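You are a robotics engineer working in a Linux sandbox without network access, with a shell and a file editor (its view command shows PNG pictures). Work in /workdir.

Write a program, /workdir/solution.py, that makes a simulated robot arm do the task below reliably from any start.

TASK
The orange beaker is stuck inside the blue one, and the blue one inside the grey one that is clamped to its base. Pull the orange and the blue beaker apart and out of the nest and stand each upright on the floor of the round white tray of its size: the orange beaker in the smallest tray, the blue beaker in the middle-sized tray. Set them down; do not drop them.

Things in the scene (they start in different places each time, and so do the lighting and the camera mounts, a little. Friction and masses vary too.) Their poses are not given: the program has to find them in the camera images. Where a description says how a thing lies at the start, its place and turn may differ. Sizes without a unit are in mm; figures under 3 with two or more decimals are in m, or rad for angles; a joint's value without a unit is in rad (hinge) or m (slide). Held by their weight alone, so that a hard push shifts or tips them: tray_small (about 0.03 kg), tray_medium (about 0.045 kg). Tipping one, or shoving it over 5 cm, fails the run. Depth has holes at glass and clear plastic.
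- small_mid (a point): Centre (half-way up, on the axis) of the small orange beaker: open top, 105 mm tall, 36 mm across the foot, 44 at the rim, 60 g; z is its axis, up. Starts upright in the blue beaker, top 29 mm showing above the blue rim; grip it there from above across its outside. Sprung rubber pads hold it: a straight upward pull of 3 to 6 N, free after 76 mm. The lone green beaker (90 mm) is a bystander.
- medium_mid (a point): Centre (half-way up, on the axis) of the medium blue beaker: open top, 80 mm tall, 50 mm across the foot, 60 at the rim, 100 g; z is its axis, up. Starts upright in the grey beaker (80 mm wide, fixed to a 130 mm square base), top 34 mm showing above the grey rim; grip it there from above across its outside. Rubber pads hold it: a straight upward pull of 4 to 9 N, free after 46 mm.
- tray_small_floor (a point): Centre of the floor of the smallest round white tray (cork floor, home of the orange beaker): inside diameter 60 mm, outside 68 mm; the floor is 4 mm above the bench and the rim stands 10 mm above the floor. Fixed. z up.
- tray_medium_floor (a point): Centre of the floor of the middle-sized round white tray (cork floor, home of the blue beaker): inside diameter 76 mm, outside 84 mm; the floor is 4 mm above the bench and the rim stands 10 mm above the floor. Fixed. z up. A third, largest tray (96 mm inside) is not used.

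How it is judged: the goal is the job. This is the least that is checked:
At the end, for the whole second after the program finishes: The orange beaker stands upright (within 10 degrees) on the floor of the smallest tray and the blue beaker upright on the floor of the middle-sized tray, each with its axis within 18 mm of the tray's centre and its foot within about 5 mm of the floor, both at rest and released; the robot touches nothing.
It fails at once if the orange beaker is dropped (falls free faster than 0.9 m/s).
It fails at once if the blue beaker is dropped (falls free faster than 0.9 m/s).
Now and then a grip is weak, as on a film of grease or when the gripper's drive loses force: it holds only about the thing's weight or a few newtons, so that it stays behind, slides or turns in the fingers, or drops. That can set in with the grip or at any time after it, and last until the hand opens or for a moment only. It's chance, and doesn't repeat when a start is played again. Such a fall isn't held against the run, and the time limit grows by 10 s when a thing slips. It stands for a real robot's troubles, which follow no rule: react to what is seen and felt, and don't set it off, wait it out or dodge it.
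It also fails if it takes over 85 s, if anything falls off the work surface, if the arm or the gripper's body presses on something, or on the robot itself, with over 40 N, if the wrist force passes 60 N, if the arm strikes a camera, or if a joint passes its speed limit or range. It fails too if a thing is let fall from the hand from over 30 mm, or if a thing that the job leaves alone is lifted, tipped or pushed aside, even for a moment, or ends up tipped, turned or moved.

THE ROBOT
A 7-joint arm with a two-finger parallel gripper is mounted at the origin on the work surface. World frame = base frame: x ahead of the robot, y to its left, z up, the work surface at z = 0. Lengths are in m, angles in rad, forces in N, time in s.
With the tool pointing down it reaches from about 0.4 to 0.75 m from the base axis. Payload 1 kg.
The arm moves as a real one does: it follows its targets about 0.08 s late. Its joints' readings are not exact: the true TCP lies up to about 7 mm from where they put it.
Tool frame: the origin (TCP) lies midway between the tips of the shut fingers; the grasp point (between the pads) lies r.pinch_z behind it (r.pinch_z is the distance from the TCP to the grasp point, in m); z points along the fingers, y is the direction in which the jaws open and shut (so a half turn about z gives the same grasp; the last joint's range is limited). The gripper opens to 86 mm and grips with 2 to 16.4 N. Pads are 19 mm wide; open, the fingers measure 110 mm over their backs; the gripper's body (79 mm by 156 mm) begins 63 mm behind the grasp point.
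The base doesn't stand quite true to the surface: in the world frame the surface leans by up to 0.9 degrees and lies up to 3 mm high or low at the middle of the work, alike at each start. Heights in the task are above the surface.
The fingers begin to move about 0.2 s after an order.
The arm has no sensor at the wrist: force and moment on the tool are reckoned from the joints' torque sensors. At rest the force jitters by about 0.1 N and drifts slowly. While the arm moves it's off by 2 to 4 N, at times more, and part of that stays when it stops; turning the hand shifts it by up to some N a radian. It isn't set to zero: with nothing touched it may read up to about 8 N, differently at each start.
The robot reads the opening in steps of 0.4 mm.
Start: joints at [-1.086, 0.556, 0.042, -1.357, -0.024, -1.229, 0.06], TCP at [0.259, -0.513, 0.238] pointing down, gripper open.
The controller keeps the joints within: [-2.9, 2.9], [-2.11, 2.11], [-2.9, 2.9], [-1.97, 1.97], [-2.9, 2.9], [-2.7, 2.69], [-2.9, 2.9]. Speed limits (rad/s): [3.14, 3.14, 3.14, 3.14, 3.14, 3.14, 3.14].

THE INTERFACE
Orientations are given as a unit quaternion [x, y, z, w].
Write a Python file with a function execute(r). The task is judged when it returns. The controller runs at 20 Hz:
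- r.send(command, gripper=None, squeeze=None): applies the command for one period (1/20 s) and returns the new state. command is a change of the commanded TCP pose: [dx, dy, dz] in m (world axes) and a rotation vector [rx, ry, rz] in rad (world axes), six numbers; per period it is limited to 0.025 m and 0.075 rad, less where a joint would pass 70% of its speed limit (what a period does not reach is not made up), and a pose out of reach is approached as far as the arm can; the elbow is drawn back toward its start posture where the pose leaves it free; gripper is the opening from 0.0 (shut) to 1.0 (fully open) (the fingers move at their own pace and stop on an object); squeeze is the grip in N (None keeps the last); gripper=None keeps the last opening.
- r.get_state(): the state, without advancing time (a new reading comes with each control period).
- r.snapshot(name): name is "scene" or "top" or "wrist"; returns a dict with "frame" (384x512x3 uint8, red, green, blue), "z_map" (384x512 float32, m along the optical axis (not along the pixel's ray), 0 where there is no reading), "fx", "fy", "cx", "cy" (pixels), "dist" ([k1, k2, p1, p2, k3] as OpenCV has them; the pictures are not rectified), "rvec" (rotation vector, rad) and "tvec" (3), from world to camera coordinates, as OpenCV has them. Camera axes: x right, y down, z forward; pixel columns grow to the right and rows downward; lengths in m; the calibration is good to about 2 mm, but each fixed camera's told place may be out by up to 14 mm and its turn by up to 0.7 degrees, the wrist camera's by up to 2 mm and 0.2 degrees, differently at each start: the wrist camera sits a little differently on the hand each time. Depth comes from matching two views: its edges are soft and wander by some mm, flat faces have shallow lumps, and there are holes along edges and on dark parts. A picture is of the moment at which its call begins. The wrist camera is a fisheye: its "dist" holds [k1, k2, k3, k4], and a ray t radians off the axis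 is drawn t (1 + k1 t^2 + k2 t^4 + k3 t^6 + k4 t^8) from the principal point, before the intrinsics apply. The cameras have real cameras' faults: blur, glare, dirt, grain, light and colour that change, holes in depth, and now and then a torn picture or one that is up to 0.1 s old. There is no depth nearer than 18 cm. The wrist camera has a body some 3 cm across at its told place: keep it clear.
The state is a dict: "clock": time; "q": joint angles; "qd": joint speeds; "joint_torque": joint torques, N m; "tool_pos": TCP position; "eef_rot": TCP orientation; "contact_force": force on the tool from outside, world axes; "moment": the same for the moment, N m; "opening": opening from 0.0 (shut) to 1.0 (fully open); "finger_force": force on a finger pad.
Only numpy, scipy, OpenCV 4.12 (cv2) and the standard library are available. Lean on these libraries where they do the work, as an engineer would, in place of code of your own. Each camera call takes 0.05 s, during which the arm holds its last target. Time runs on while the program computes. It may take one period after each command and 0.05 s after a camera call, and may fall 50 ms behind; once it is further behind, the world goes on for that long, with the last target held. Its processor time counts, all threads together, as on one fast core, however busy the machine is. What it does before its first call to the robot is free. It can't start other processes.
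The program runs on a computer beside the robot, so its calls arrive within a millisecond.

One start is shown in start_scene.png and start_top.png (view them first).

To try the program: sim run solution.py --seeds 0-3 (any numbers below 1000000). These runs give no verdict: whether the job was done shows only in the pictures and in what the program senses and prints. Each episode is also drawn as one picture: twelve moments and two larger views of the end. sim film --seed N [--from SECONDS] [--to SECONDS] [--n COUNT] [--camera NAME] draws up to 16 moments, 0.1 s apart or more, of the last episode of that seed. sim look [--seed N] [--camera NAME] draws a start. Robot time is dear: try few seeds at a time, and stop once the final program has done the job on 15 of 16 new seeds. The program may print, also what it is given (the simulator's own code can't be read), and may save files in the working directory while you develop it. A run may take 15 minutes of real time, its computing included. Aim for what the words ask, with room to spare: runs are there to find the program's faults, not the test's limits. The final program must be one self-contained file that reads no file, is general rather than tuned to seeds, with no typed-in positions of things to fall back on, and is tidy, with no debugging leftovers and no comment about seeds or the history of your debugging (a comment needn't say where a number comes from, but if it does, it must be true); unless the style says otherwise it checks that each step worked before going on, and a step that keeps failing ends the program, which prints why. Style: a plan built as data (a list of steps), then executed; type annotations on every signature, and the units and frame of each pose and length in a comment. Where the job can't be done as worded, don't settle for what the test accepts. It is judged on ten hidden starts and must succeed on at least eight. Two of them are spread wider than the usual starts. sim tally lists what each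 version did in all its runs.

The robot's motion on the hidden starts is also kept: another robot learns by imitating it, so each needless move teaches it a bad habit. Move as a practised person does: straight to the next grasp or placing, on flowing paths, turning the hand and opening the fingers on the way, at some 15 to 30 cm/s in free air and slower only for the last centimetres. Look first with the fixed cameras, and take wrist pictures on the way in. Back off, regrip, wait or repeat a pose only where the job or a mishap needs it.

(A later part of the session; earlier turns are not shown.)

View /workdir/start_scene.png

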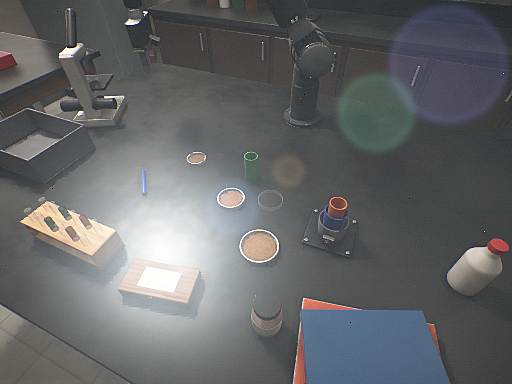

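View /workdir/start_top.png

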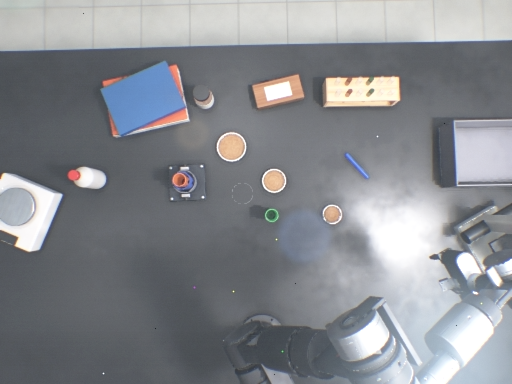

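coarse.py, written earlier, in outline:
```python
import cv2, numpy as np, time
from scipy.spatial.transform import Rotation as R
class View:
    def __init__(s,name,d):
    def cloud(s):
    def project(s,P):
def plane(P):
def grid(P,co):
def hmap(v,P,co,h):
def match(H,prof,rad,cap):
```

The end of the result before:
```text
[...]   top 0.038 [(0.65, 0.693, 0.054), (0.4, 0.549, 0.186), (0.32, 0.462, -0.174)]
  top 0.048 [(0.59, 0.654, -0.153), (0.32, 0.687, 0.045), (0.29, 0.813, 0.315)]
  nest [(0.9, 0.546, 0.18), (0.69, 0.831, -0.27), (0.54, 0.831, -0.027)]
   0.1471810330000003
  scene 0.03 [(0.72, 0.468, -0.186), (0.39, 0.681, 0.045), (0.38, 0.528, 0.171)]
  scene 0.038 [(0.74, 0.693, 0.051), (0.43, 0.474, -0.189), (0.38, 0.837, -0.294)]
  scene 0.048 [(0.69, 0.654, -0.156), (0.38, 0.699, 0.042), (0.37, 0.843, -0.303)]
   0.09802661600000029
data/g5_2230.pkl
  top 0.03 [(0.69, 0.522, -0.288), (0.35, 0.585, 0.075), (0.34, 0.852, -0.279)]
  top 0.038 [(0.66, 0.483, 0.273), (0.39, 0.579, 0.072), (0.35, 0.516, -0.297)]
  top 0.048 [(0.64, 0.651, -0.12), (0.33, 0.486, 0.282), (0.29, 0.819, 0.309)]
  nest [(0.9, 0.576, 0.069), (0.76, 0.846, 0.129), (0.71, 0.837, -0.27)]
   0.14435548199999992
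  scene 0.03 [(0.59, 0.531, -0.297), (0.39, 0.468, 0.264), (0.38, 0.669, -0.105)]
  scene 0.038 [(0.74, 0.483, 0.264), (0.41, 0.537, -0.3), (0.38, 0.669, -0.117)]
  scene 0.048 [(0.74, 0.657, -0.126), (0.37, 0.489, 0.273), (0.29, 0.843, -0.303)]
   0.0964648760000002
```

```bash
cd /workdir; (sed '/^if __name__/,$d' coarse.py; cat <<'E'
import pickle,os
def execute(r):
    log=[];pics=[]
    d=r.snapshot('top'); v=View('top',d);P=v.cloud();co=plane(P);H=hmap(v,P,co,0.007)
    pics.append(('top',r.get_state(),d)); pics.append(('scene',r.get_state(),r.snapshot('scene')))
    tr=[np.array(peaks(match(H,([0,ri-.005,ri+.002,ri+.008],[.004,.004,.010,0]),ri+.018,.03))[0][1:]) for ri in(.03,.038)]
    nest=np.array(peaks(match(hmap(v,P,co,.08),([0,.01,.02,.03,.04,.05,.065,.08],[.04,.05,.10,.08,.05,.015,.01,0]),.085,.2))[0][1:])
    print(nest,tr)
    st=r.get_state(); S=dict(p=np.array([0.259,-0.513,0.238]),yaw=np.arctan2(-0.892,0.4515))
    def go(p,T,every=0,yaw=None,hold=0):
        p0=S['p'].copy(); y0=S['yaw']; y1=np.arctan2(p[1],p[0]) if yaw is None else yaw
        t0=r.get_state()['clock'];i=0
        while True:
            t=r.get_state()['clock']-t0; i+=1; snap=every and i%every==0
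            u=min(1,(t+.05+(.025 if snap else 0))/T); s=u**3*(10-15*u+6*u*u)
            q=p0+(p-p0)*s; y=y0+(y1-y0)*s
            dp=q-S['p']; dp*=min(1,.024/(np.linalg.norm(dp)+1e-9)); dy=np.clip(y-S['yaw'],-.07,.07)
            st=r.send([*dp,0,0,dy]); S['p']=S['p']+dp;S['yaw']+=dy; log.append((S['p'].copy(),S['yaw'],st))
            if snap: pics.append(('wrist',r.get_state(),r.snapshot('wrist')))
            if t>T+hold: break
    go(np.r_[nest,.22],3.5,6,hold=.5)
    go(np.r_[nest,.15],1,4,hold=.6)
    go(np.r_[nest,.22],.7)
    go(np.r_[tr[0],.22],2.2,6)
    go(np.r_[tr[0],.13],1,4,hold=.6)
    go(np.r_[tr[0],.22],.7)
    go(np.r_[tr[1],.22],2.2,6)
    go(np.r_[tr[1],.11],1,4,hold=.6)
    pickle.dump(dict(log=log,pics=pics,nest=nest,tr=tr),open('/workdir/data/h_%d.pkl'%round(nest[0]*1000),'wb'))
E
) > hover.py; sim run hover.py --seeds 0,3; ls data pics
```

```text
seed 0: ran (16.96 s, 0.06 s of it while the program computed)
  peaks (forces smoothed over 0.04 s; joint_speed as a share of its limit): {'wrist_N': 6.19, 'joint_speed': 0.34}
  printed:
    [0.507 0.201] [array([0.636, 0.06 ]), array([ 0.558, -0.288])]
seed 3: ran (16.9 s)
  peaks (forces smoothed over 0.04 s; joint_speed as a share of its limit): {'wrist_N': 6.62, 'joint_speed': 0.36}
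  printed:
    [0.618 0.141] [array([0.393, 0.24 ]), array([ 0.492, -0.315])]
seed 0 drawn, picture: /workdir/pics/film_8_0.png
seed 3 drawn, picture: /workdir/pics/film_8_3.png
2 run
data:
g0_890.pkl
g1_892.pkl
g2_893.pkl
g3_891.pkl
g4_2227.pkl
g5_2230.pkl
h_507.pkl
h_618.pkl

pics:
film_8_0.png
film_8_3.png
```

```bash
cd /workdir; cat > view3.py <<'E'
import pickle,cv2,numpy as np
from scipy.spatial.transform import Rotation as R
np.set_printoptions(precision=1,suppress=True,linewidth=200)
d=pickle.load(open('data/h_507.pkl','rb'))
for p,y,st in d['log'][::3]:
    Rt=R.from_quat(st['eef_rot']); Rd=R.from_euler('z',y)*R.from_euler('x',np.pi)
    print('%.2f'%st['clock'],p*1000,(st['tool_pos']-p)*1000,np.degrees((Rt*Rd.inv()).as_rotvec()),st['contact_force'],st['q'])
W=[p for p in d['pics'] if p[0]=='wrist'];print(len(W))
for i,w in enumerate(W): print(i,w[1]['clock'],w[1]['tool_pos']*1000)
def dz(z,a,b): 
    im=cv2.applyColorMap(np.clip((z-a)/(b-a)*255,0,255).astype(np.uint8),cv2.COLORMAP_JET); im[z==0]=0; return im
sel=[6,10,13,17,24,30]
ims=[np.hstack([cv2.resize(W[i][2]['frame'][90:270,130:390,::-1],None,fx=1.5,fy=1.5),cv2.resize(dz(W[i][2]['z_map'],.17,.42)[90:270,130:390],None,fx=1.5,fy=1.5,interpolation=0)]) for i in sel]
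cv2.imwrite('v.png',np.vstack([np.hstack(ims[i:i+2]) for i in(0,2,4)]))
E
python3 view3.py
```

View /workdir/v.png

View /workdir/pics/film_8_0.png

```text
0.15 [ 259. -513.  238.] [-0.5  4.  -8.3] [ 1.   0.4 -0. ] [ 0.7  0.9 -0.6] [-1.1  0.6  0.  -1.4 -0.  -1.2  0.1]
0.30 [ 259.4 -511.8  238. ] [-1.   2.4 -7.7] [ 0.9  0.4 -0.2] [ 0.1 -0.5 -0. ] [-1.1  0.6  0.  -1.4 -0.  -1.2  0.1]
0.50 [ 262.1 -504.1  237.8] [-1.2 -3.4 -2.5] [ 0.4  0.1 -0.6] [ 0.5  0.8 -1.6] [-1.1  0.6  0.  -1.4 -0.  -1.2  0.1]
0.65 [ 266.5 -491.4  237.5] [-1.9 -6.2 -0.9] [ 0.2  0.  -0.8] [ 1.   0.4 -0.4] [-1.1  0.5  0.  -1.4 -0.  -1.2  0.1]
0.85 [ 276.2 -463.4  236.7] [-2.2 -8.8  1.2] [ 0.2  0.  -1.2] [1.  3.7 0.2] [-1.   0.5  0.  -1.5 -0.  -1.2  0. ]
1.00 [ 286.6 -433.6  236. ] [ -5.  -14.5   1. ] [-0.   0.  -1.8] [ 0.3  0.8 -1.6] [-1.   0.5  0.  -1.5 -0.  -1.2  0. ]
1.20 [ 304.3 -382.7  234.7] [ -7.6 -16.7   2.6] [ 0.2  0.1 -2.4] [-0.2  6.9 -0.9] [-0.9  0.4  0.  -1.6 -0.  -1.1  0. ]
1.35 [ 320.1 -337.1  233.6] [ -9.  -21.9   2.1] [-0.1 -0.  -2.9] [-1.   0.3 -1.3] [-0.8  0.4  0.1 -1.7 -0.  -1.1  0. ]
1.55 [ 341.5 -275.4  232. ] [ -6.2 -17.6   3.4] [ 0.1 -0.1 -2.7] [-1.7  6.7 -1.2] [-0.7  0.3  0.1 -1.8 -0.  -1.1  0. ]
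1.70 [ 363.2 -213.1  230.4] [-10.4 -27.1   2.6] [-0.1 -0.1 -3.2] [-3.2  2.  -1.5] [-0.6  0.2  0.1 -1.9 -0.  -1.   0. ]
1.90 [ 385.5 -148.8  228.8] [ -5.5 -17.6   3.5] [ 0.1 -0.4 -2.8] [-2.1  5.1 -1.4] [-0.5  0.2  0.2 -1.9 -0.  -1.   0.1]
2.05 [409.1 -80.8 227.1] [-10.9 -32.1   3.2] [-0.  -0.3 -3.3] [-3.3  0.9 -1.7] [-0.4  0.2  0.2 -1.9 -0.  -1.   0.1]
2.25 [431.5 -16.3 225.5] [ -7.7 -17.1   4.3] [ 0.2 -0.7 -2.5] [-4.4  4.1 -1.2] [-0.2  0.2  0.3 -1.9 -0.1 -1.   0.1]
2.40 [451.4  40.9 224. ] [ -9.3 -23.7   4.3] [-0.  -0.6 -2.6] [-5.3  1.8 -2.4] [-0.1  0.2  0.3 -1.9 -0.1 -1.   0.2]
2.60 [471.1  97.7 222.6] [ -7.  -16.3   3.6] [ 0.3 -0.6 -2. ] [-4.5  2.7 -3.3] [-0.   0.3  0.3 -1.8 -0.1 -1.   0.2]
2.75 [483.2 132.4 221.7] [ -6.5 -16.9   3.4] [-0.  -0.4 -1.8] [-7.5 -2.4 -1.4] [ 0.   0.3  0.4 -1.8 -0.1 -1.1  0.2]
2.95 [495.2 167.1 220.9] [ -4.5 -10.2   2.7] [ 0.2 -0.4 -1.3] [-5.2  0.1 -1.1] [ 0.1  0.4  0.4 -1.7 -0.2 -1.1  0.2]
3.10 [501.2 184.4 220.4] [-3.2 -9.1  2.2] [-0.1 -0.2 -1.1] [-7.1 -3.6 -1.7] [ 0.1  0.4  0.4 -1.6 -0.2 -1.1  0.2]
3.30 [505.6 197.1 220.1] [-1.5 -0.2  0.6] [ 0.2 -0.1 -0.2] [-7.4 -2.1 -2. ] [ 0.2  0.4  0.4 -1.6 -0.2 -1.1  0.2]
3.45 [506.8 200.5 220. ] [-0.2 -0.1  0.6] [-0. -0.  0.] [-8.8 -3.9 -1.3] [ 0.2  0.5  0.4 -1.6 -0.2 -1.1  0.2]
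3.65 [507. 201. 220.] [ 0.5 -0.5  0.6] [-0.1 -0.   0. ] [-8.9 -3.4 -1.7] [ 0.2  0.5  0.3 -1.6 -0.2 -1.1  0.2]
3.80 [507. 201. 220.] [ 0.4 -0.6  0.6] [-0.1 -0.  -0. ] [-8.7 -3.7 -1.9] [ 0.2  0.5  0.3 -1.6 -0.2 -1.1  0.2]
4.00 [507. 201. 220.] [ 0.2 -0.2  0.5] [-0.  0. -0.] [-9.1 -3.2 -1.6] [ 0.2  0.5  0.3 -1.6 -0.1 -1.1  0.2]
4.15 [507. 201. 220.] [ 0.2 -0.3  0.5] [-0.  0. -0.] [-8.9 -3.  -1.5] [ 0.2  0.5  0.3 -1.6 -0.1 -1.1  0.2]
4.30 [507.  201.  219.4] [ 0.2 -0.2  1. ] [-0.  0. -0.] [-8.4 -3.2 -1.6] [ 0.2  0.5  0.3 -1.6 -0.1 -1.1  0.2]
4.50 [507.  201.  208.6] [1.9 0.7 7.3] [ 0.1 -0.1 -0.1] [-7.9 -4.1 -0.7] [ 0.3  0.5  0.3 -1.6 -0.1 -1.1  0.2]
4.65 [507.  201.  188.3] [ 2.2  0.7 13.1] [ 0.1 -0.2 -0.1] [-8.5 -4.4 -1.4] [ 0.3  0.5  0.2 -1.6 -0.1 -1.1  0.2]
4.85 [507.  201.  166.5] [2.5 0.7 9.9] [ 0.1 -0.3 -0.1] [-6.7 -4.4 -0.9] [ 0.3  0.5  0.2 -1.6 -0.1 -1.   0.2]
5.05 [507.  201.  151.9] [ 0.6 -0.2  4.1] [-0.  0. -0.] [-7.7 -4.4 -0.6] [ 0.3  0.5  0.2 -1.6 -0.1 -1.   0.2]
5.25 [507. 201. 150.] [0.5 0.  0.4] [ 0. -0. -0.] [-8.4 -5.1 -0.7] [ 0.3  0.6  0.2 -1.6 -0.1 -1.   0.1]
5.40 [507. 201. 150.] [-0.6 -0.6  0.2] [-0.   0.1 -0. ] [-8.  -4.1 -1.1] [ 0.3  0.6  0.2 -1.6 -0.1 -1.   0.1]
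5.60 [507. 201. 150.] [-1.7 -1.1 -0.7] [-0.1  0.2 -0. ] [-8.3 -4.8 -1.4] [ 0.3  0.6  0.2 -1.6 -0.1 -1.   0.1]
5.80 [507. 201. 150.] [-0.3 -0.4  0.1] [-0.   0.1 -0. ] [-7.7 -4.4 -1.6] [ 0.3  0.6  0.2 -1.6 -0.1 -1.   0.1]
6.00 [507.  201.  150.2] [ 0.2 -0.1  0.1] [ 0. -0. -0.] [-7.2 -4.2 -1.5] [ 0.3  0.6  0.1 -1.6 -0.1 -1.   0.1]
6.15 [507.  201.  160.1] [-0.3 -0.4 -7.9] [-0.1  0.2 -0. ] [-6.9 -3.8 -2.2] [ 0.3  0.6  0.1 -1.6 -0.1 -1.   0.1]
6.30 [507. 201. 185.] [ -1.3  -0.9 -16.4] [-0.2  0.6 -0. ] [-7.9 -3.3 -2. ] [ 0.3  0.5  0.1 -1.6 -0.1 -1.   0.1]
6.45 [507.  201.  209.9] [  0.2  -0.2 -12.5] [-0.1  0.3 -0. ] [-7.8 -3.5 -1.2] [ 0.3  0.5  0.1 -1.5 -0.1 -1.1  0.1]
6.60 [507.  201.  219.8] [ 0.9 -0.  -3.8] [-0.   0.1 -0.1] [-7.5 -4.2 -0.7] [ 0.3  0.5  0.1 -1.5 -0.1 -1.1  0.1]
6.75 [507. 201. 220.] [-0.1 -0.3 -1.2] [-0.   0.2 -0. ] [-7.6 -2.8 -1.6] [ 0.3  0.5  0.1 -1.5 -0.1 -1.1  0.1]
6.90 [507.8 200.1 220. ] [-0.6  0.5 -0.3] [-0.   0.1  0. ] [-8.2 -2.8 -1. ] [ 0.3  0.5  0.1 -1.5 -0.1 -1.1  0.1]
7.10 [512.8 194.7 220. ] [-2.   3.4  2.8] [ 0.1 -0.3  0.4] [-8.2 -3.1 -1.5] [ 0.3  0.5  0.1 -1.5 -0.1 -1.1  0.1]
7.25 [520.4 186.4 220. ] [-3.9  6.9  3.4] [ 0.1 -0.3  0.7] [-7.2 -3.6 -2.9] [ 0.3  0.5  0.1 -1.5 -0.1 -1.1  0.1]
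7.45 [535.5 169.8 220. ] [-4.4  5.5  0.9] [-0.  -0.2  0.6] [-5.  -5.4 -3. ] [ 0.3  0.5  0.1 -1.5 -0.1 -1.2  0.1]
7.60 [550. 154. 220.] [-6.   7.8  0.7] [ 0.  -0.   0.8] [-6.4 -2.8 -1.9] [ 0.3  0.5  0.1 -1.4 -0.  -1.2  0.1]
7.80 [571.5 130.5 220. ] [-5.4  5.6 -0.3] [-0.1 -0.1  0.7] [-4.8 -3.7 -2. ] [ 0.2  0.6  0.1 -1.4 -0.  -1.2  0.1]
7.95 [587.8 112.7 220. ] [-6.9  7.9  0.1] [0.  0.1 0.9] [-8.5 -2.7 -1.3] [ 0.2  0.6  0.1 -1.3 -0.  -1.2  0.1]
8.15 [607.5  91.2 220. ] [-5.   4.6 -0.9] [ 0.  -0.   0.5] [-4.8 -3.5 -1.9] [ 0.2  0.6  0.1 -1.3 -0.  -1.2  0.1]
8.30 [619.4  78.2 220. ] [-5.5  5.2 -0.3] [0.1 0.2 0.6] [-7.8 -2.1 -1. ] [ 0.1  0.7  0.1 -1.2 -0.  -1.3  0.1]
8.50 [630.2  66.3 220. ] [-2.4 -0.4 -0.2] [-0.1 -0.   0.1] [-4.6 -2.1 -1.8] [ 0.1  0.7  0.1 -1.2 -0.1 -1.3  0.1]
8.65 [634.4  61.7 220. ] [-1.4  0.8  0.3] [-0.   0.   0.1] [-7.3 -2.5 -1.5] [ 0.1  0.7  0.1 -1.2 -0.1 -1.3  0.1]
8.85 [636.  60. 220.] [ 0.1 -0.3  0.4] [-0.  0. -0.] [-6.6 -1.7 -1.6] [ 0.1  0.7  0.1 -1.1 -0.1 -1.3  0.1]
9.00 [636.  60. 220.] [0.2 0.2 0.5] [ 0.  0. -0.] [-7.3 -2.1 -1.4] [ 0.1  0.7  0.1 -1.1 -0.1 -1.3  0.1]
9.15 [636.   60.  217.6] [ 0.3 -0.   2.9] [ 0.  0. -0.] [-7.3 -2.3 -1.5] [ 0.1  0.7  0.1 -1.1 -0.1 -1.3  0.1]
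9.35 [636.   60.  198.8] [ 2.8  0.6 12. ] [ 0.1 -0.4  0. ] [-5.1 -2.  -0.6] [ 0.1  0.7  0.1 -1.2 -0.1 -1.3  0.1]
9.55 [636.   60.  166.6] [-0.4  1.3 10.2] [0.2 0.3 0.1] [-8.7 -1.7 -2.4] [ 0.1  0.7  0.1 -1.2 -0.1 -1.2  0.1]
9.70 [636.   60.  141.8] [ 1.4 -1.4 12. ] [ 0.1 -0.  -0.1] [-6.8 -3.1 -2.1] [ 0.1  0.8  0.1 -1.2 -0.1 -1.1  0.1]
9.90 [636.   60.  130.8] [ 2.2 -1.2  3.9] [ 0.  -0.2 -0. ] [-6.2 -2.5  0.5] [ 0.1  0.8  0.1 -1.3 -0.1 -1.1  0.1]
10.10 [636.  60. 130.] [ 1.  -0.5  0.9] [-0.  -0.1 -0. ] [-6.9 -2.4  0.2] [ 0.1  0.8  0.1 -1.3 -0.1 -1.1  0.1]
10.30 [636.  60. 130.] [ 0.9 -0.1  0.8] [-0.  -0.1 -0. ] [-6.3 -3.1 -0.5] [ 0.1  0.8  0.1 -1.3 -0.1 -1.1  0.1]
10.45 [636.  60. 130.] [ 0.1 -0.1  0.1] [-0.  0. -0.] [-6.7 -2.3 -1. ] [ 0.1  0.8  0.1 -1.3 -0.1 -1.1  0.1]
10.65 [636.  60. 130.] [ 0.2 -0.1  0.1] [-0.  0. -0.] [-6.3 -2.2 -0.6] [ 0.1  0.8  0.1 -1.3 -0.1 -1.1  0.1]
10.85 [636.   60.  132.1] [ 0.2 -0.1 -1.9] [-0.   0.  -0.1] [-6.6 -2.  -0.4] [ 0.1  0.8  0.1 -1.3 -0.1 -1.1  0.1]
11.00 [636.   60.  152.2] [ -5.8  -1.1 -18.9] [-0.2  1.1 -0.1] [-7.1 -1.9 -4.8] [ 0.1  0.8  0.1 -1.3 -0.1 -1.1  0.1]
11.15 [636.   60.  186.9] [ -3.  -1. -20.] [-0.2  0.6 -0.1] [-6.9 -2.3 -2.2] [ 0.1  0.7  0.1 -1.2 -0.1 -1.2  0.1]
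11.30 [636.   60.  213.7] [ -2.    0.6 -12.4] [-0.   0.3 -0.1] [-7.5 -1.8 -0.9] [ 0.1  0.7  0.1 -1.2 -0.1 -1.3  0.1]
11.45 [636.  60. 220.] [-1.1  0.5 -2.2] [-0.1  0.2 -0.1] [-6.6 -2.  -1.4] [ 0.1  0.7  0.1 -1.2 -0.1 -1.3  0.1]
11.60 [636.  60. 220.] [-1.5  0.5 -2.1] [-0.   0.3 -0. ] [-6.7 -1.7 -2.1] [ 0.1  0.7  0.1 -1.1 -0.1 -1.3  0.1]
11.75 [635.5  57.7 220. ] [-0.3  1.7 -1.2] [0.  0.2 0.1] [-6.3 -2.1 -2. ] [ 0.1  0.7  0.1 -1.1 -0.1 -1.3  0.1]
11.95 [632.5  44.4 220. ] [3.9 7.  2.6] [-0.  -0.3  0.7] [-5.1 -2.3 -1.3] [ 0.1  0.7  0.1 -1.1 -0.1 -1.3  0.1]
12.10 [627.9  24.  220. ] [ 3.5 12.9  1. ] [ 0.1 -0.1  1.1] [-6.5 -1.1 -1.3] [ 0.1  0.7  0.1 -1.2 -0.1 -1.3  0.1]
12.30 [618.7 -17.  220. ] [ 3.4 11.5  1.4] [-0.2  0.1  1.2] [-7.6 -2.9 -1.3] [ 0.   0.7  0.1 -1.2 -0.  -1.3  0.1]
12.45 [610. -56. 220.] [ 4.9 19.3  0.8] [ 0.1 -0.1  1.7] [-5.7 -0.2 -1.6] [-0.   0.7  0.  -1.2 -0.  -1.3  0.1]
12.65 [ 597. -114.  220.] [ 3.9 14.9  1.4] [-0.3  0.   1.5] [-5.6 -3.5 -1.2] [-0.1  0.6  0.  -1.2 -0.  -1.2  0. ]
12.80 [ 587.2 -157.9  220. ] [ 5.1 20.6  1.1] [ 0.1 -0.1  1.9] [-3.7  0.8 -2. ] [-0.2  0.6 -0.  -1.2  0.  -1.2  0. ]
13.00 [ 575.3 -211.   220. ] [ 1.2 12.2  3.9] [-0.4 -0.2  1.2] [-4.1 -2.2 -0.7] [-0.3  0.7 -0.  -1.2  0.  -1.2  0. ]
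13.15 [ 568.1 -243.1  220. ] [ 2.2 14.2  3.2] [-0.  -0.2  1.2] [-3.3  1.2 -2.2] [-0.3  0.7 -0.  -1.2  0.  -1.3  0. ]
13.35 [ 561.5 -272.4  220. ] [-0.5  5.1  3.1] [-0.2 -0.2  0.5] [-4.7 -1.3 -0.9] [-0.4  0.7 -0.  -1.2  0.  -1.3  0. ]
13.50 [ 559.  -283.7  220. ] [-0.1  3.3  2. ] [-0.1 -0.1  0.3] [-4.2  1.6 -0.8] [-0.4  0.7 -0.  -1.2  0.  -1.3  0. ]
13.70 [ 558. -288.  220.] [-0.5 -0.5  0.8] [ 0.  -0.  -0.1] [-3.1 -0.5 -1.6] [-0.4  0.7 -0.  -1.2  0.  -1.3  0. ]
13.85 [ 558. -288.  220.] [0.6 0.4 0.5] [ 0. -0. -0.] [-3.   0.4 -1.2] [-0.4  0.7 -0.  -1.2  0.  -1.3  0. ]
14.00 [ 558.  -288.   217.1] [ 1.  -0.1  3.1] [ 0. -0. -0.] [-3.5  1.  -1.1] [-0.4  0.7 -0.  -1.2  0.  -1.3  0. ]
14.20 [ 558.  -288.   194.1] [ 2.3 -1.3 14.4] [-0.2 -0.4 -0. ] [-3.9  0.1 -0.2] [-0.4  0.7 -0.  -1.2  0.  -1.2  0. ]
14.40 [ 558.  -288.   154.8] [-0.5  0.5 13.8] [ 0.2  0.2 -0.1] [-4.   0.3 -2.3] [-0.4  0.7 -0.  -1.2  0.  -1.2  0. ]
14.55 [ 558.  -288.   124.5] [ 1.  -0.5 15.5] [-0. -0. -0.] [-5.2  0.5 -2.3] [-0.4  0.8 -0.  -1.3  0.  -1.1  0. ]
14.75 [ 558.  -288.   110.9] [ 2.2 -0.9  5.1] [-0.1 -0.2  0. ] [-2.9 -0.1 -1.4] [-0.4  0.8 -0.  -1.3  0.  -1.   0. ]
14.95 [ 558. -288.  110.] [ 0.9 -0.7  1.1] [-0.1 -0.1 -0. ] [-3.3  0.4 -1. ] [-0.4  0.8 -0.  -1.3  0.  -1.   0. ]
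15.15 [ 558. -288.  110.] [ 0.3 -0.3 -0.1] [ 0.  0. -0.] [-4.4 -0.1 -0.7] [-0.4  0.8  0.  -1.3 -0.  -1.   0. ]
15.30 [ 558. -288.  110.] [ 0.1 -0.1 -0.7] [ 0.   0.1 -0. ] [-3.7 -0.3 -0.7] [-0.4  0.8  0.  -1.3 -0.  -1.   0. ]
15.50 [ 558. -288.  110.] [-0.1 -0.1 -1.2] [ 0.1  0.1 -0. ] [-4.1 -0.5 -0.9] [-0.4  0.8  0.  -1.3 -0.  -1.   0. ]
44
0 0.4 [ 258.6 -509.   230.6]
1 0.75 [ 268.7 -487.3  237.2]
2 1.1 [ 288.1 -426.8  236.9]
3 1.45 [ 322.4 -327.7  235.2]
4 1.8 [ 366.9 -202.4  232.9]
5 2.15 [411.6 -69.5 229.9]
6 2.5 [453.1  49.1 227.9]
7 2.85 [484.1 136.8 224.9]
8 3.2 [501.6 187.4 221.7]
9 3.55 [507.6 200.5 220.7]
10 3.9 [507.3 200.6 220.5]
11 4.4 [507.  200.6 219.3]
12 4.65 [509.2 201.7 201.4]
13 4.9 [507.9 201.2 168.7]
14 5.15 [507.4 201.  151.2]
15 5.4 [506.4 200.4 150.2]
16 5.65 [505.7 200.1 149.4]
17 5.9 [507.  200.7 150.2]
18 7.0 [508.3 199.5 220.8]
19 7.35 [522.5 184.8 222. ]
20 7.7 [554.3 148.7 220.4]
21 8.05 [591.6 107.3 219.9]
22 8.4 [621.5  72.5 219.7]
23 8.75 [635.1  60.1 220.2]
24 9.2 [636.9  59.9 220.3]
25 9.45 [637.8  61.3 195. ]
26 9.7 [637.4  58.6 153.9]
27 9.95 [636.9  58.7 131.7]
28 10.2 [636.5  59.8 130.2]
29 10.45 [636.1  59.9 130.1]
30 10.7 [636.2  59.9 130.2]
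31 11.85 [635.6  57.  220.5]
32 12.2 [627.5  17.5 221.1]
33 12.55 [608.3 -67.4 221.3]
34 12.9 [ 582.9 -170.2  222.6]
35 13.25 [ 564.2 -251.7  223.4]
36 13.6 [ 556.3 -288.3  221.4]
37 14.05 [ 560.  -288.6  219.9]
38 14.3 [ 559.7 -288.8  190.3]
39 14.55 [ 559.  -288.5  140. ]
40 14.8 [ 558.8 -288.   112.2]
41 15.05 [ 558.5 -288.3  110. ]
42 15.3 [ 558.1 -288.1  109.3]
43 15.55 [ 557.9 -288.   108.6]
```

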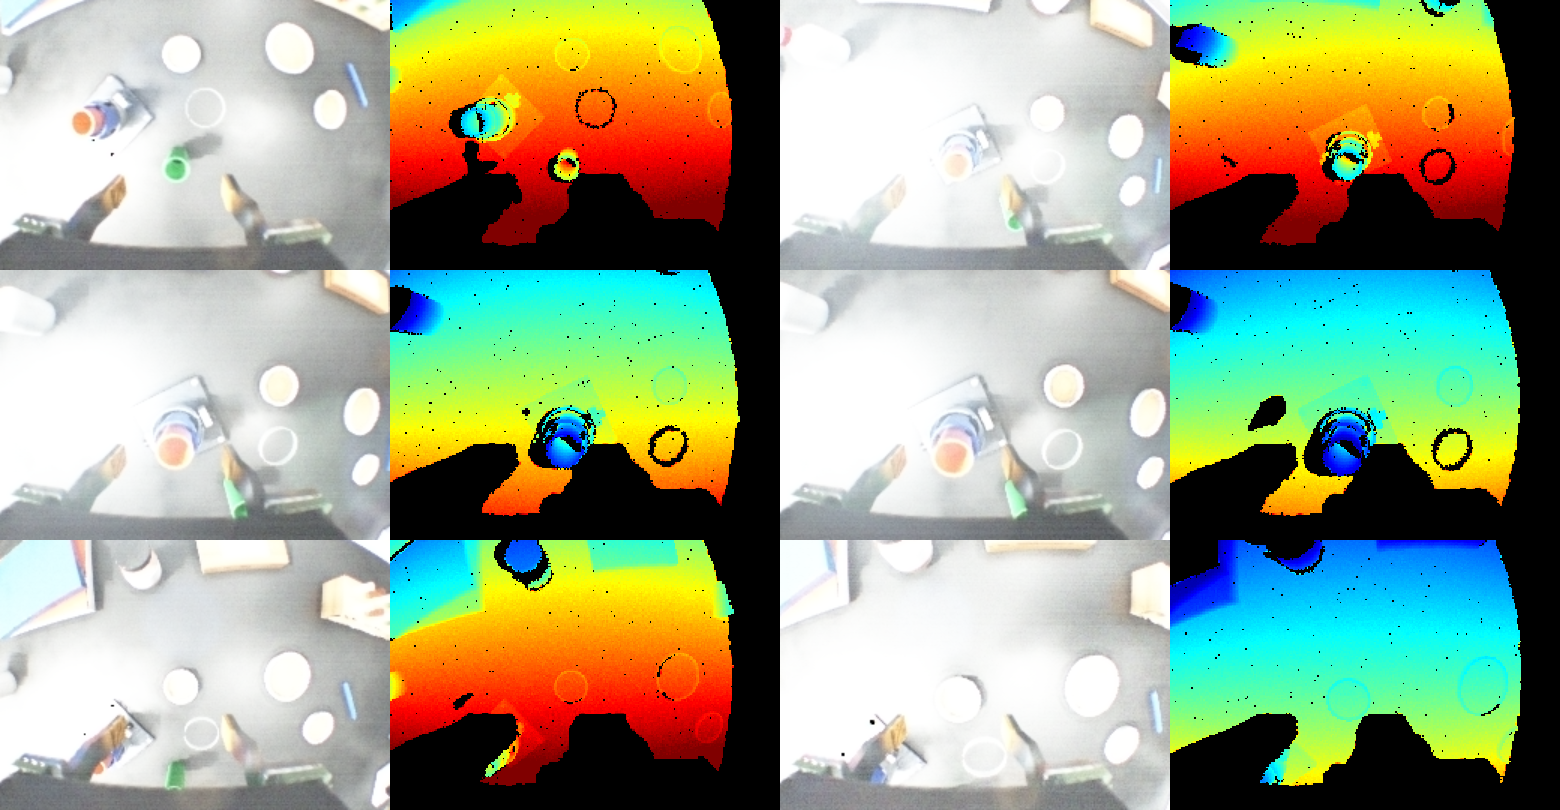

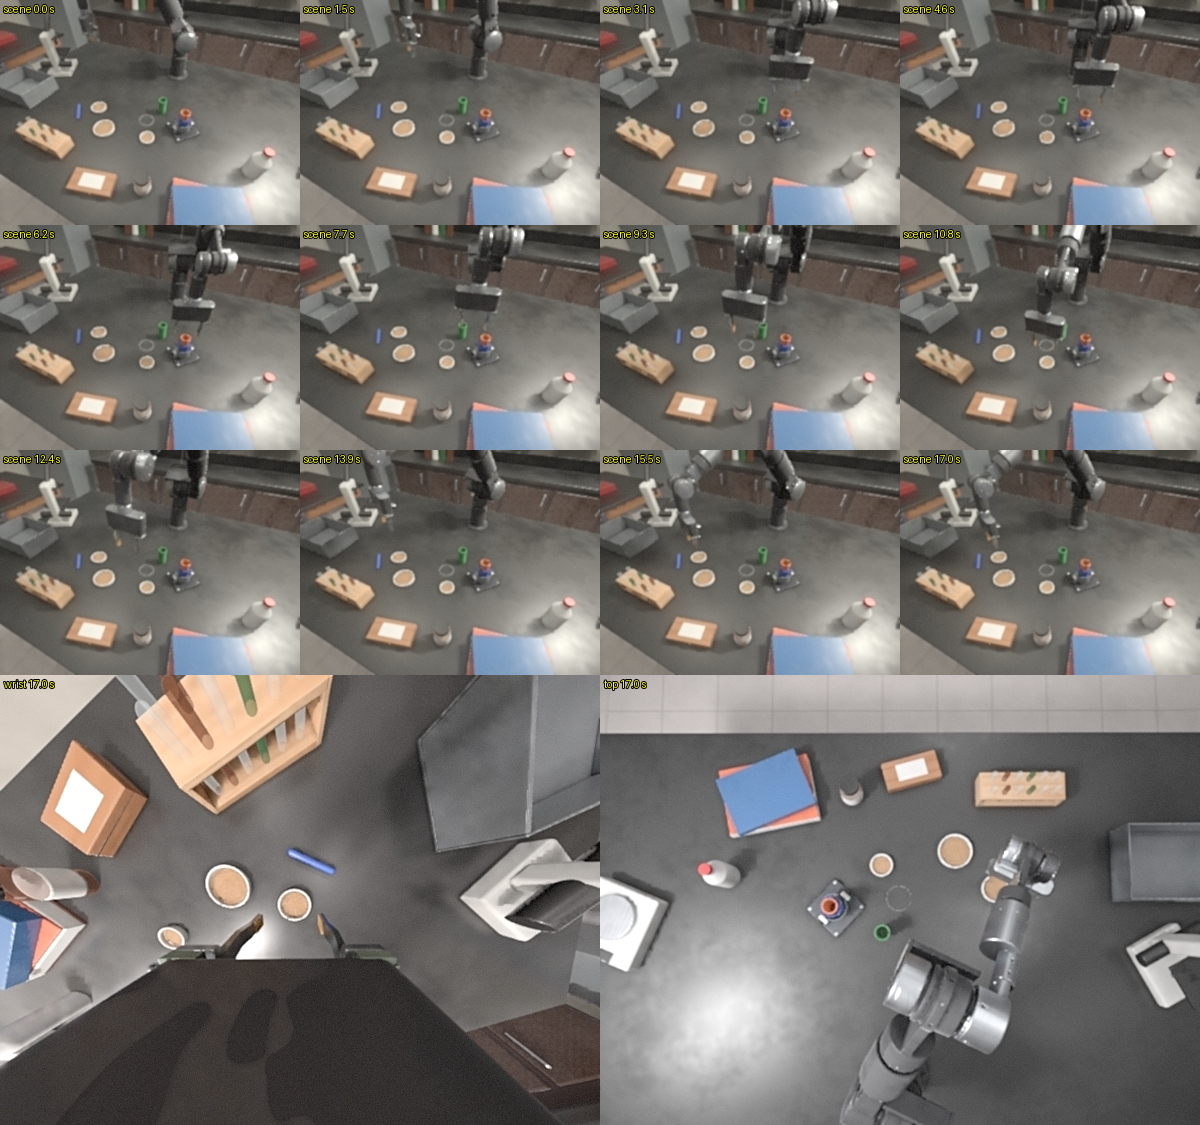

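```bash
cd /workdir; cat > fine.py <<'E'
import pickle,cv2,numpy as np,time
from coarse import *
from scipy.optimize import least_squares
from scipy import ndimage
np.set_printoptions(precision=1,suppress=True,linewidth=200)
def local_plane(P,c):
    Q=P[::3,::3].reshape(-1,3); Q=Q[(np.hypot(*(Q[:,:2]-c).T)<0.2)&(abs(Q[:,2])<0.03)]
    A=np.c_[Q[:,:2],np.ones(len(Q))]; m=abs(Q[:,2]-np.median(Q[:,2]))<.005
    for i in range(4):
        co=np.linalg.lstsq(A[m],Q[m,2],rcond=None)[0]; e=Q[:,2]-A@co; m=abs(e)<max(2.2*e[m].std(),.001)
    return co,e[m].std()
def field(segs):
    im=np.ones((400,300),np.uint8)
    for s in segs:
        cv2.polylines(im,[np.round((np.array(s)+[0,20])*2).astype(np.int32)],False,0)
    return ndimage.gaussian_filter(ndimage.distance_transform_edt(im),1)*.0005
def cup(r0,r1,z0,z1,w=2.5): return [(r0,z0),(r1,z1),(r1-w,z1),(r0-w,z0+4),(0,z0+4)]
NEST=field([cup(18,22,18,123),cup(25,30,14,94),cup(37,40,10,60)])
def tray(ri): return field([[(0,4),(ri,4),(ri,14),(ri+4,14),(ri+4,0),(140,0)]])
def fit(Q,F,c):
    def res(x): return ndimage.map_coordinates(F,[(Q[:,2]+.02)*2000,np.hypot(Q[:,0]-x[0],Q[:,1]-x[1])*2000],order=1,mode='nearest')
    s=least_squares(res,c,loss='cauchy',f_scale=.002,x_scale=.001,diff_step=5e-4,max_nfev=25)
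    return s.x,np.mean(s.fun<.002)
if __name__=='__main__':
  ims=[]
  for f in('data/h_507.pkl','data/h_618.pkl'):
    d=pickle.load(open(f,'rb'));W=[p for p in d['pics'] if p[0]=='wrist']
    for i,w in enumerate(W):
        v=View('wrist',w[2]);P=v.cloud();o=''
        for nm,c,F,rad in(('nest',d['nest'],NEST,.06),('t0',d['tr'][0],tray(30),.065),('t1',d['tr'][1],tray(38),.073)):
            if np.hypot(*(v.pos[:2]-c))>.25: o+=' '*52; continue
            co,sd=local_plane(P,c);Q=P.reshape(-1,3);Q=Q[np.hypot(*(Q[:,:2]-c).T)<rad];Q=np.c_[Q[:,:2],Q[:,2]-Q[:,:2]@co[:2]-co[2]]
            Q=Q[Q[:,2]>(.05 if nm=='nest' else .002)]
            if len(Q)<30: o+=' '*52;continue
            x,g=fit(Q,F,Q[:,:2].mean(0))
            o+=' %s %6.1f %6.1f z%5.1f n%4d g%.2f sd%.1f s%4.1f%5.1f'%(nm,*(x*1000),(co[:2]@x+co[2])*1000,len(Q),g,sd*1000,*(co[:2]*1000))
            if (nm,i) in(('nest',10),('nest',13),('t0',30)):
                im=np.zeros((700,400,3),np.uint8); im[cv2.resize(F[:350,:200],(400,700))<.0008]=(0,0,200)
                for q in Q: cv2.circle(im,(int(np.hypot(*(q[:2]-x))*4000),int((q[2]+.02)*4000)),1,(255,255,255),-1)
                ims.append(im[::-1,:260])
        print(i,w[1]['tool_pos']*1000,o)
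  cv2.imwrite('v.png',np.hstack(ims))
E
python3 fine.py
```

View /workdir/v.png

```text
0 [ 258.6 -509.   230.6]                                                                                                                                                             
1 [ 268.7 -487.3  237.2]                                                                                                                                                             
2 [ 288.1 -426.8  236.9]                                                                                                                                                             
3 [ 322.4 -327.7  235.2]                                                                                                          t1  548.9 -281.5 z -4.0 n 577 g0.69 sd1.6 s-12.5 17.3
4 [ 366.9 -202.4  232.9]                                                                                                          t1  546.5 -283.2 z -5.4 n 691 g0.70 sd1.5 s-14.7 15.4
5 [411.6 -69.5 229.9]                                                      t0  617.3   63.1 z -3.7 n 434 g0.71 sd1.5 s-18.9  7.8 t1  544.4 -285.1 z -5.5 n 629 g0.73 sd1.7 s-16.7 11.3
6 [453.1  49.1 227.9]  nest  488.1  198.2 z -1.1 n 595 g0.92 sd1.6 s-17.2  4.6 t0  616.8   61.7 z -4.1 n 519 g0.67 sd1.5 s-18.3  5.2                                                    
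7 [484.1 136.8 224.9]  nest  488.0  198.0 z -0.8 n 466 g0.94 sd1.6 s-18.2  1.1 t0  617.5   60.4 z -3.6 n 500 g0.68 sd1.6 s-19.4  3.4                                                    
8 [501.6 187.4 221.7]  nest  488.2  197.9 z -0.6 n 455 g0.96 sd1.5 s-18.0  0.6 t0  616.3   60.0 z -3.2 n 500 g0.70 sd1.4 s-18.9  1.6                                                    
9 [507.6 200.5 220.7]  nest  488.1  198.0 z -0.3 n 478 g0.96 sd1.5 s-19.4  0.6 t0  616.5   60.0 z -2.9 n 478 g0.67 sd1.4 s-21.1  0.3                                                    
10 [507.3 200.6 220.5]  nest  488.1  198.1 z -0.5 n 473 g0.94 sd1.5 s-18.5  1.0 t0  616.5   59.3 z -3.1 n 426 g0.64 sd1.4 s-19.1  0.6                                                    
11 [507.  200.6 219.3]  nest  488.1  198.5 z -0.6 n 441 g0.90 sd1.5 s-19.0  1.7 t0  616.1   60.0 z -3.2 n 476 g0.65 sd1.4 s-18.7  0.3                                                    
12 [509.2 201.7 201.4]  nest  488.3  197.9 z -0.5 n 526 g0.95 sd1.4 s-19.3  1.5 t0  616.5   60.4 z -3.2 n 515 g0.74 sd1.4 s-18.5  2.4                                                    
13 [507.9 201.2 168.7]  nest  488.5  198.1 z -0.3 n 700 g0.96 sd1.2 s-19.8  1.8 t0  616.7   60.0 z -3.1 n 576 g0.76 sd1.2 s-19.2  0.7                                                    
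14 [507.4 201.  151.2]  nest  488.8  198.2 z -0.4 n 809 g0.96 sd1.1 s-19.3  0.7 t0  617.0   60.1 z -3.1 n 639 g0.80 sd1.1 s-18.9  1.7                                                    
15 [506.4 200.4 150.2]  nest  488.8  198.1 z -0.5 n 810 g0.95 sd1.1 s-18.6  1.2 t0  616.8   59.8 z -3.0 n 622 g0.82 sd1.1 s-19.0  0.7                                                    
16 [505.7 200.1 149.4]  nest  489.1  198.1 z -0.5 n 833 g0.96 sd1.1 s-18.2  1.5 t0  616.9   60.0 z -3.2 n 631 g0.81 sd1.1 s-19.1  2.6                                                    
17 [507.  200.7 150.2]  nest  489.1  198.2 z -0.4 n 809 g0.96 sd1.1 s-19.6  1.4 t0  617.2   60.0 z -3.3 n 634 g0.80 sd1.1 s-19.1  2.4                                                    
18 [508.3 199.5 220.8]  nest  488.1  198.4 z -0.5 n 473 g0.96 sd1.6 s-20.6 -0.0 t0  616.3   60.8 z -3.3 n 434 g0.70 sd1.5 s-19.5  0.9                                                    
19 [522.5 184.8 222. ]  nest  488.2  198.5 z -0.3 n 469 g0.95 sd1.5 s-19.8  2.0 t0  616.0   60.7 z -3.1 n 474 g0.69 sd1.4 s-19.9  1.6                                                    
20 [554.3 148.7 220.4]  nest  488.2  199.4 z  0.0 n 527 g0.95 sd1.5 s-18.6  2.0 t0  616.9   61.1 z -2.9 n 514 g0.68 sd1.5 s-20.6  4.5                                                    
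21 [591.6 107.3 219.9]  nest  496.0  195.0 z  0.6 n 263 g0.70 sd1.6 s-18.2  3.7 t0  617.3   62.0 z -2.5 n 501 g0.64 sd1.5 s-19.9  5.7                                                    
22 [621.5  72.5 219.7]  nest  473.5  165.9 z  1.1 n 112 g0.49 sd1.6 s-17.9  4.4 t0  616.3   62.0 z -2.1 n 521 g0.64 sd1.4 s-19.9  5.2                                                    
23 [635.1  60.1 220.2]  nest  471.4  169.4 z  1.4 n 145 g0.46 sd1.5 s-18.0  6.3 t0  616.6   63.3 z -1.8 n 505 g0.64 sd1.5 s-20.0  5.6                                                    
24 [636.9  59.9 220.3]  nest  475.3  183.0 z  1.4 n 163 g0.47 sd1.7 s-17.1  6.7 t0  616.9   62.4 z -2.0 n 504 g0.64 sd1.6 s-19.3  6.1                                                    
25 [637.8  61.3 195. ]  nest  490.0  200.6 z  1.6 n 206 g0.92 sd1.4 s-20.2  4.9 t0  617.2   62.2 z -1.9 n 540 g0.70 sd1.3 s-20.7  6.8                                                    
26 [637.4  58.6 153.9]                                                      t0  617.6   63.1 z -1.9 n 613 g0.81 sd1.1 s-19.7  6.1                                                    
27 [636.9  58.7 131.7]                                                      t0  617.9   62.1 z -1.9 n 724 g0.83 sd1.0 s-19.4  6.2                                                    
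28 [636.5  59.8 130.2]  nest  507.2  150.0 z  0.9 n 105 g0.85 sd1.0 s-19.3  6.5 t0  617.7   62.2 z -1.9 n 742 g0.84 sd1.0 s-19.5  6.6                                                    
29 [636.1  59.9 130.1]  nest  505.3  149.9 z  0.9 n 113 g0.89 sd1.0 s-19.7  7.0 t0  617.8   62.3 z -1.9 n 740 g0.86 sd1.0 s-19.2  6.5                                                    
30 [636.2  59.9 130.2]  nest  506.0  149.7 z  0.7 n 118 g0.80 sd1.0 s-18.8  7.1 t0  617.7   62.3 z -1.9 n 773 g0.82 sd1.0 s-19.0  6.3                                                    
31 [635.6  57.  220.5]                                                      t0  616.5   63.0 z -1.9 n 521 g0.62 sd1.5 s-19.2  6.4                                                    
32 [627.5  17.5 221.1]                                                      t0  616.7   62.6 z -1.9 n 461 g0.67 sd1.5 s-18.9  8.0                                                    
33 [608.3 -67.4 221.3]                                                      t0  618.2   64.0 z -1.6 n 486 g0.63 sd1.5 s-18.4  9.3 t1  544.9 -283.5 z -3.3 n 504 g0.74 sd1.9 s-18.3 12.9
34 [ 582.9 -170.2  222.6]                                                                                                          t1  545.5 -282.8 z -3.4 n 629 g0.75 sd1.7 s-17.8 14.1
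35 [ 564.2 -251.7  223.4]                                                                                                          t1  545.8 -282.6 z -3.3 n 690 g0.66 sd1.7 s-14.9 14.9
36 [ 556.3 -288.3  221.4]                                                                                                          t1  546.7 -282.4 z -3.1 n 702 g0.68 sd1.6 s-13.8 16.5
37 [ 560.  -288.6  219.9]                                                                                                          t1  546.5 -282.7 z -3.1 n 705 g0.70 sd1.5 s-15.2 15.0
38 [ 559.7 -288.8  190.3]                                                                                                          t1  547.5 -282.0 z -3.2 n 830 g0.73 sd1.4 s-14.8 14.0
39 [ 559.  -288.5  140. ]                                                                                                          t1  548.0 -282.6 z -3.0 n 992 g0.81 sd1.1 s-15.3 14.2
40 [ 558.8 -288.   112.2]                                                                                                          t1  548.1 -282.8 z -3.0 n1214 g0.87 sd0.9 s-15.1 14.0
41 [ 558.5 -288.3  110. ]                                                                                                          t1  547.8 -283.1 z -3.0 n1237 g0.87 sd0.9 s-15.8 14.6
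42 [ 558.1 -288.1  109.3]                                                                                                          t1  548.1 -282.7 z -3.0 n1244 g0.88 sd0.9 s-16.1 13.8
43 [ 557.9 -288.   108.6]                                                                                                          t1  548.2 -283.1 z -3.0 n1239 g0.89 sd0.8 s-15.4 14.3
0 [ 258.6 -508.7  230.2]                                                                                                                                                             
1 [ 271.8 -489.8  237.3]                                                                                                                                                             
2 [ 302.1 -433.8  236.7]                                                                                                          t1  492.0 -295.5 z -3.0 n 509 g0.70 sd1.6 s-11.1 18.4
3 [ 352.6 -342.7  234.9]                                                                                                          t1  490.4 -295.9 z -4.1 n 677 g0.69 sd1.6 s-13.5 15.3
4 [ 416.9 -226.8  232.5]                                                                                                          t1  488.0 -296.7 z -4.8 n 733 g0.68 sd1.6 s-16.3 13.1
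5 [ 482.  -103.4  230.8]                                                                                                          t1  485.7 -299.3 z -4.5 n 654 g0.64 sd1.7 s-17.0 11.0
6 [541.    5.4 227.2]  nest  610.8  152.4 z -3.2 n 571 g0.92 sd1.6 s-19.3  5.1                                                                                                        
7 [585.1  84.1 224. ]  nest  610.7  152.0 z -2.9 n 488 g0.92 sd1.5 s-18.7  3.7                                                                                                        
8 [609.7 128.2 222. ]  nest  610.8  152.1 z -2.6 n 425 g0.93 sd1.6 s-19.5  2.2                                                                                                        
9 [618.1 142.4 220.7]  nest  610.5  152.2 z -2.4 n 429 g0.93 sd1.4 s-18.3  1.5                                                                                                        
10 [618.2 140.7 220.6]  nest  610.5  152.1 z -2.4 n 388 g0.95 sd1.5 s-19.2  2.3                                                                                                        
11 [618.2 140.7 219.4]  nest  610.7  152.4 z -2.6 n 433 g0.94 sd1.5 s-18.5  3.2                                                                                                        
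12 [620.2 141.  201.6]  nest  610.8  152.6 z -2.4 n 469 g0.94 sd1.4 s-19.0  2.6                                                                                                        
13 [618.8 140.9 168.8]  nest  611.4  152.0 z -2.4 n 611 g0.94 sd1.2 s-18.2  2.6                                                                                                        
14 [618.4 140.8 151.3]  nest  611.7  152.3 z -2.2 n 737 g0.95 sd1.1 s-18.8  3.3                                                                                                        
15 [617.4 140.6 150.1]  nest  611.5  152.3 z -2.3 n 756 g0.96 sd1.1 s-19.0  2.6                                                                                                        
16 [616.4 140.4 149.1]  nest  611.5  152.4 z -2.3 n 745 g0.96 sd1.1 s-19.3  2.1                                                                                                        
17 [617.9 140.7 150.2]  nest  611.5  152.5 z -2.3 n 743 g0.96 sd1.1 s-19.5  3.5                                                                                                        
18 [617.3 141.8 221.2]  nest  610.4  152.4 z -2.6 n 411 g0.96 sd1.5 s-18.6  3.4                                                                                                        
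19 [591.6 153.2 221.2]  nest  610.6  152.5 z -2.7 n 375 g0.94 sd1.5 s-20.4  2.2                                                                                                        
20 [537.7 177.6 222. ]  nest  609.6  151.9 z -3.3 n 397 g0.96 sd1.5 s-19.1  2.4 t0  382.7  252.0 z  1.1 n 281 g0.60 sd1.7 s-17.7  1.2                                                    
21 [471.6 206.9 222.8]  nest  609.6  150.7 z -4.1 n 586 g0.94 sd1.4 s-19.2  0.1 t0  382.4  249.9 z  0.3 n 472 g0.64 sd1.6 s-18.9 -0.8                                                    
22 [418.9 229.9 222.5]  nest  609.4  150.2 z -4.4 n 644 g0.96 sd1.5 s-19.1 -0.7 t0  382.0  248.3 z -0.3 n 509 g0.64 sd1.5 s-18.4 -2.3                                                    
23 [395.3 239.2 220.9]  nest  609.4  149.7 z -4.5 n 649 g0.94 sd1.4 s-16.9 -1.4 t0  381.9  249.7 z -0.7 n 520 g0.65 sd1.5 s-17.3 -1.5                                                    
24 [393.3 239.5 220.8]  nest  609.5  149.5 z -4.7 n 679 g0.93 sd1.4 s-17.9 -1.4 t0  382.3  248.4 z -0.6 n 519 g0.65 sd1.6 s-19.0 -1.4                                                    
25 [394.4 240.6 196. ]  nest  609.7  149.5 z -4.5 n 748 g0.94 sd1.3 s-18.2 -1.6 t0  382.7  248.7 z -0.5 n 606 g0.63 sd1.3 s-18.6 -1.9                                                    
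26 [393.7 240.4 154.7]  nest  603.8  158.2 z -4.2 n 566 g0.69 sd1.1 s-18.6 -1.6 t0  382.7  248.7 z -0.3 n 696 g0.78 sd1.1 s-18.0 -1.9                                                    
27 [393.4 240.1 131.8]  nest  600.3  155.5 z -4.0 n 350 g0.82 sd1.0 s-18.1 -1.5 t0  383.2  248.6 z -0.3 n 783 g0.82 sd1.0 s-17.5 -1.5                                                    
28 [393.2 239.7 130.7]  nest  600.7  156.1 z -4.0 n 352 g0.78 sd0.9 s-17.6 -1.5 t0  383.2  249.0 z -0.2 n 786 g0.83 sd1.0 s-18.3 -1.4                                                    
29 [392.  239.  129.8]  nest  599.5  157.2 z -4.1 n 248 g0.76 sd0.9 s-19.0 -0.9 t0  383.1  248.5 z -0.2 n 792 g0.85 sd1.0 s-17.9 -1.6                                                    
30 [392.9 239.5 130.1]  nest  601.0  156.9 z -4.0 n 330 g0.79 sd1.0 s-18.4 -1.4 t0  383.2  248.8 z -0.2 n 782 g0.81 sd0.9 s-17.7 -2.1                                                    
31 [393.9 236.1 220.6]  nest  609.6  149.4 z -4.7 n 666 g0.94 sd1.4 s-19.2 -0.8 t0  381.7  249.7 z -0.7 n 531 g0.64 sd1.5 s-18.2 -1.0                                                    
32 [405.7 173.4 221.4]  nest  609.1  150.8 z -4.9 n 673 g0.93 sd1.4 s-19.1  0.4 t0  382.3  249.9 z -0.6 n 505 g0.69 sd1.5 s-17.6 -0.5                                                    
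33 [427.   39.6 223.1]  nest  610.3  151.8 z -4.8 n 657 g0.95 sd1.3 s-18.9  6.0 t0  382.9  252.3 z  0.3 n 390 g0.64 sd1.4 s-19.4  5.7                                                    
34 [ 452.1 -101.5  223.2]                                                                                                          t1  486.4 -298.3 z -5.1 n 640 g0.74 sd1.5 s-17.7 11.4
35 [ 474.2 -247.5  223.9]                                                                                                          t1  489.1 -295.8 z -4.2 n 716 g0.69 sd1.7 s-14.8 14.2
36 [ 487.1 -314.   221.8]                                                                                                          t1  489.5 -295.3 z -3.6 n 696 g0.70 sd1.5 s-14.9 15.6
37 [ 494.6 -315.9  218.1]                                                                                                          t1  489.3 -295.6 z -3.5 n 724 g0.66 sd1.5 s-14.6 14.8
38 [ 494.1 -316.2  192.5]                                                                                                          t1  489.0 -296.5 z -3.4 n 815 g0.73 sd1.5 s-15.3 15.5
39 [ 493.2 -316.   141.7]                                                                                                          t1  490.0 -296.8 z -3.3 n1040 g0.82 sd1.1 s-14.5 14.8
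40 [ 493. -315.  113.]                                                                                                          t1  490.3 -296.7 z -3.1 n1221 g0.87 sd1.0 s-14.9 14.7
41 [ 492.4 -315.2  109.7]                                                                                                          t1  490.3 -296.8 z -3.1 n1245 g0.89 sd0.9 s-15.0 15.1
42 [ 491.7 -314.9  107.8]                                                                                                          t1  490.4 -296.9 z -3.0 n1271 g0.89 sd0.9 s-15.2 15.4
43 [ 492.1 -315.1  109.6]                                                                                                          t1  490.1 -297.0 z -3.1 n1247 g0.90 sd0.9 s-14.9 15.1
```

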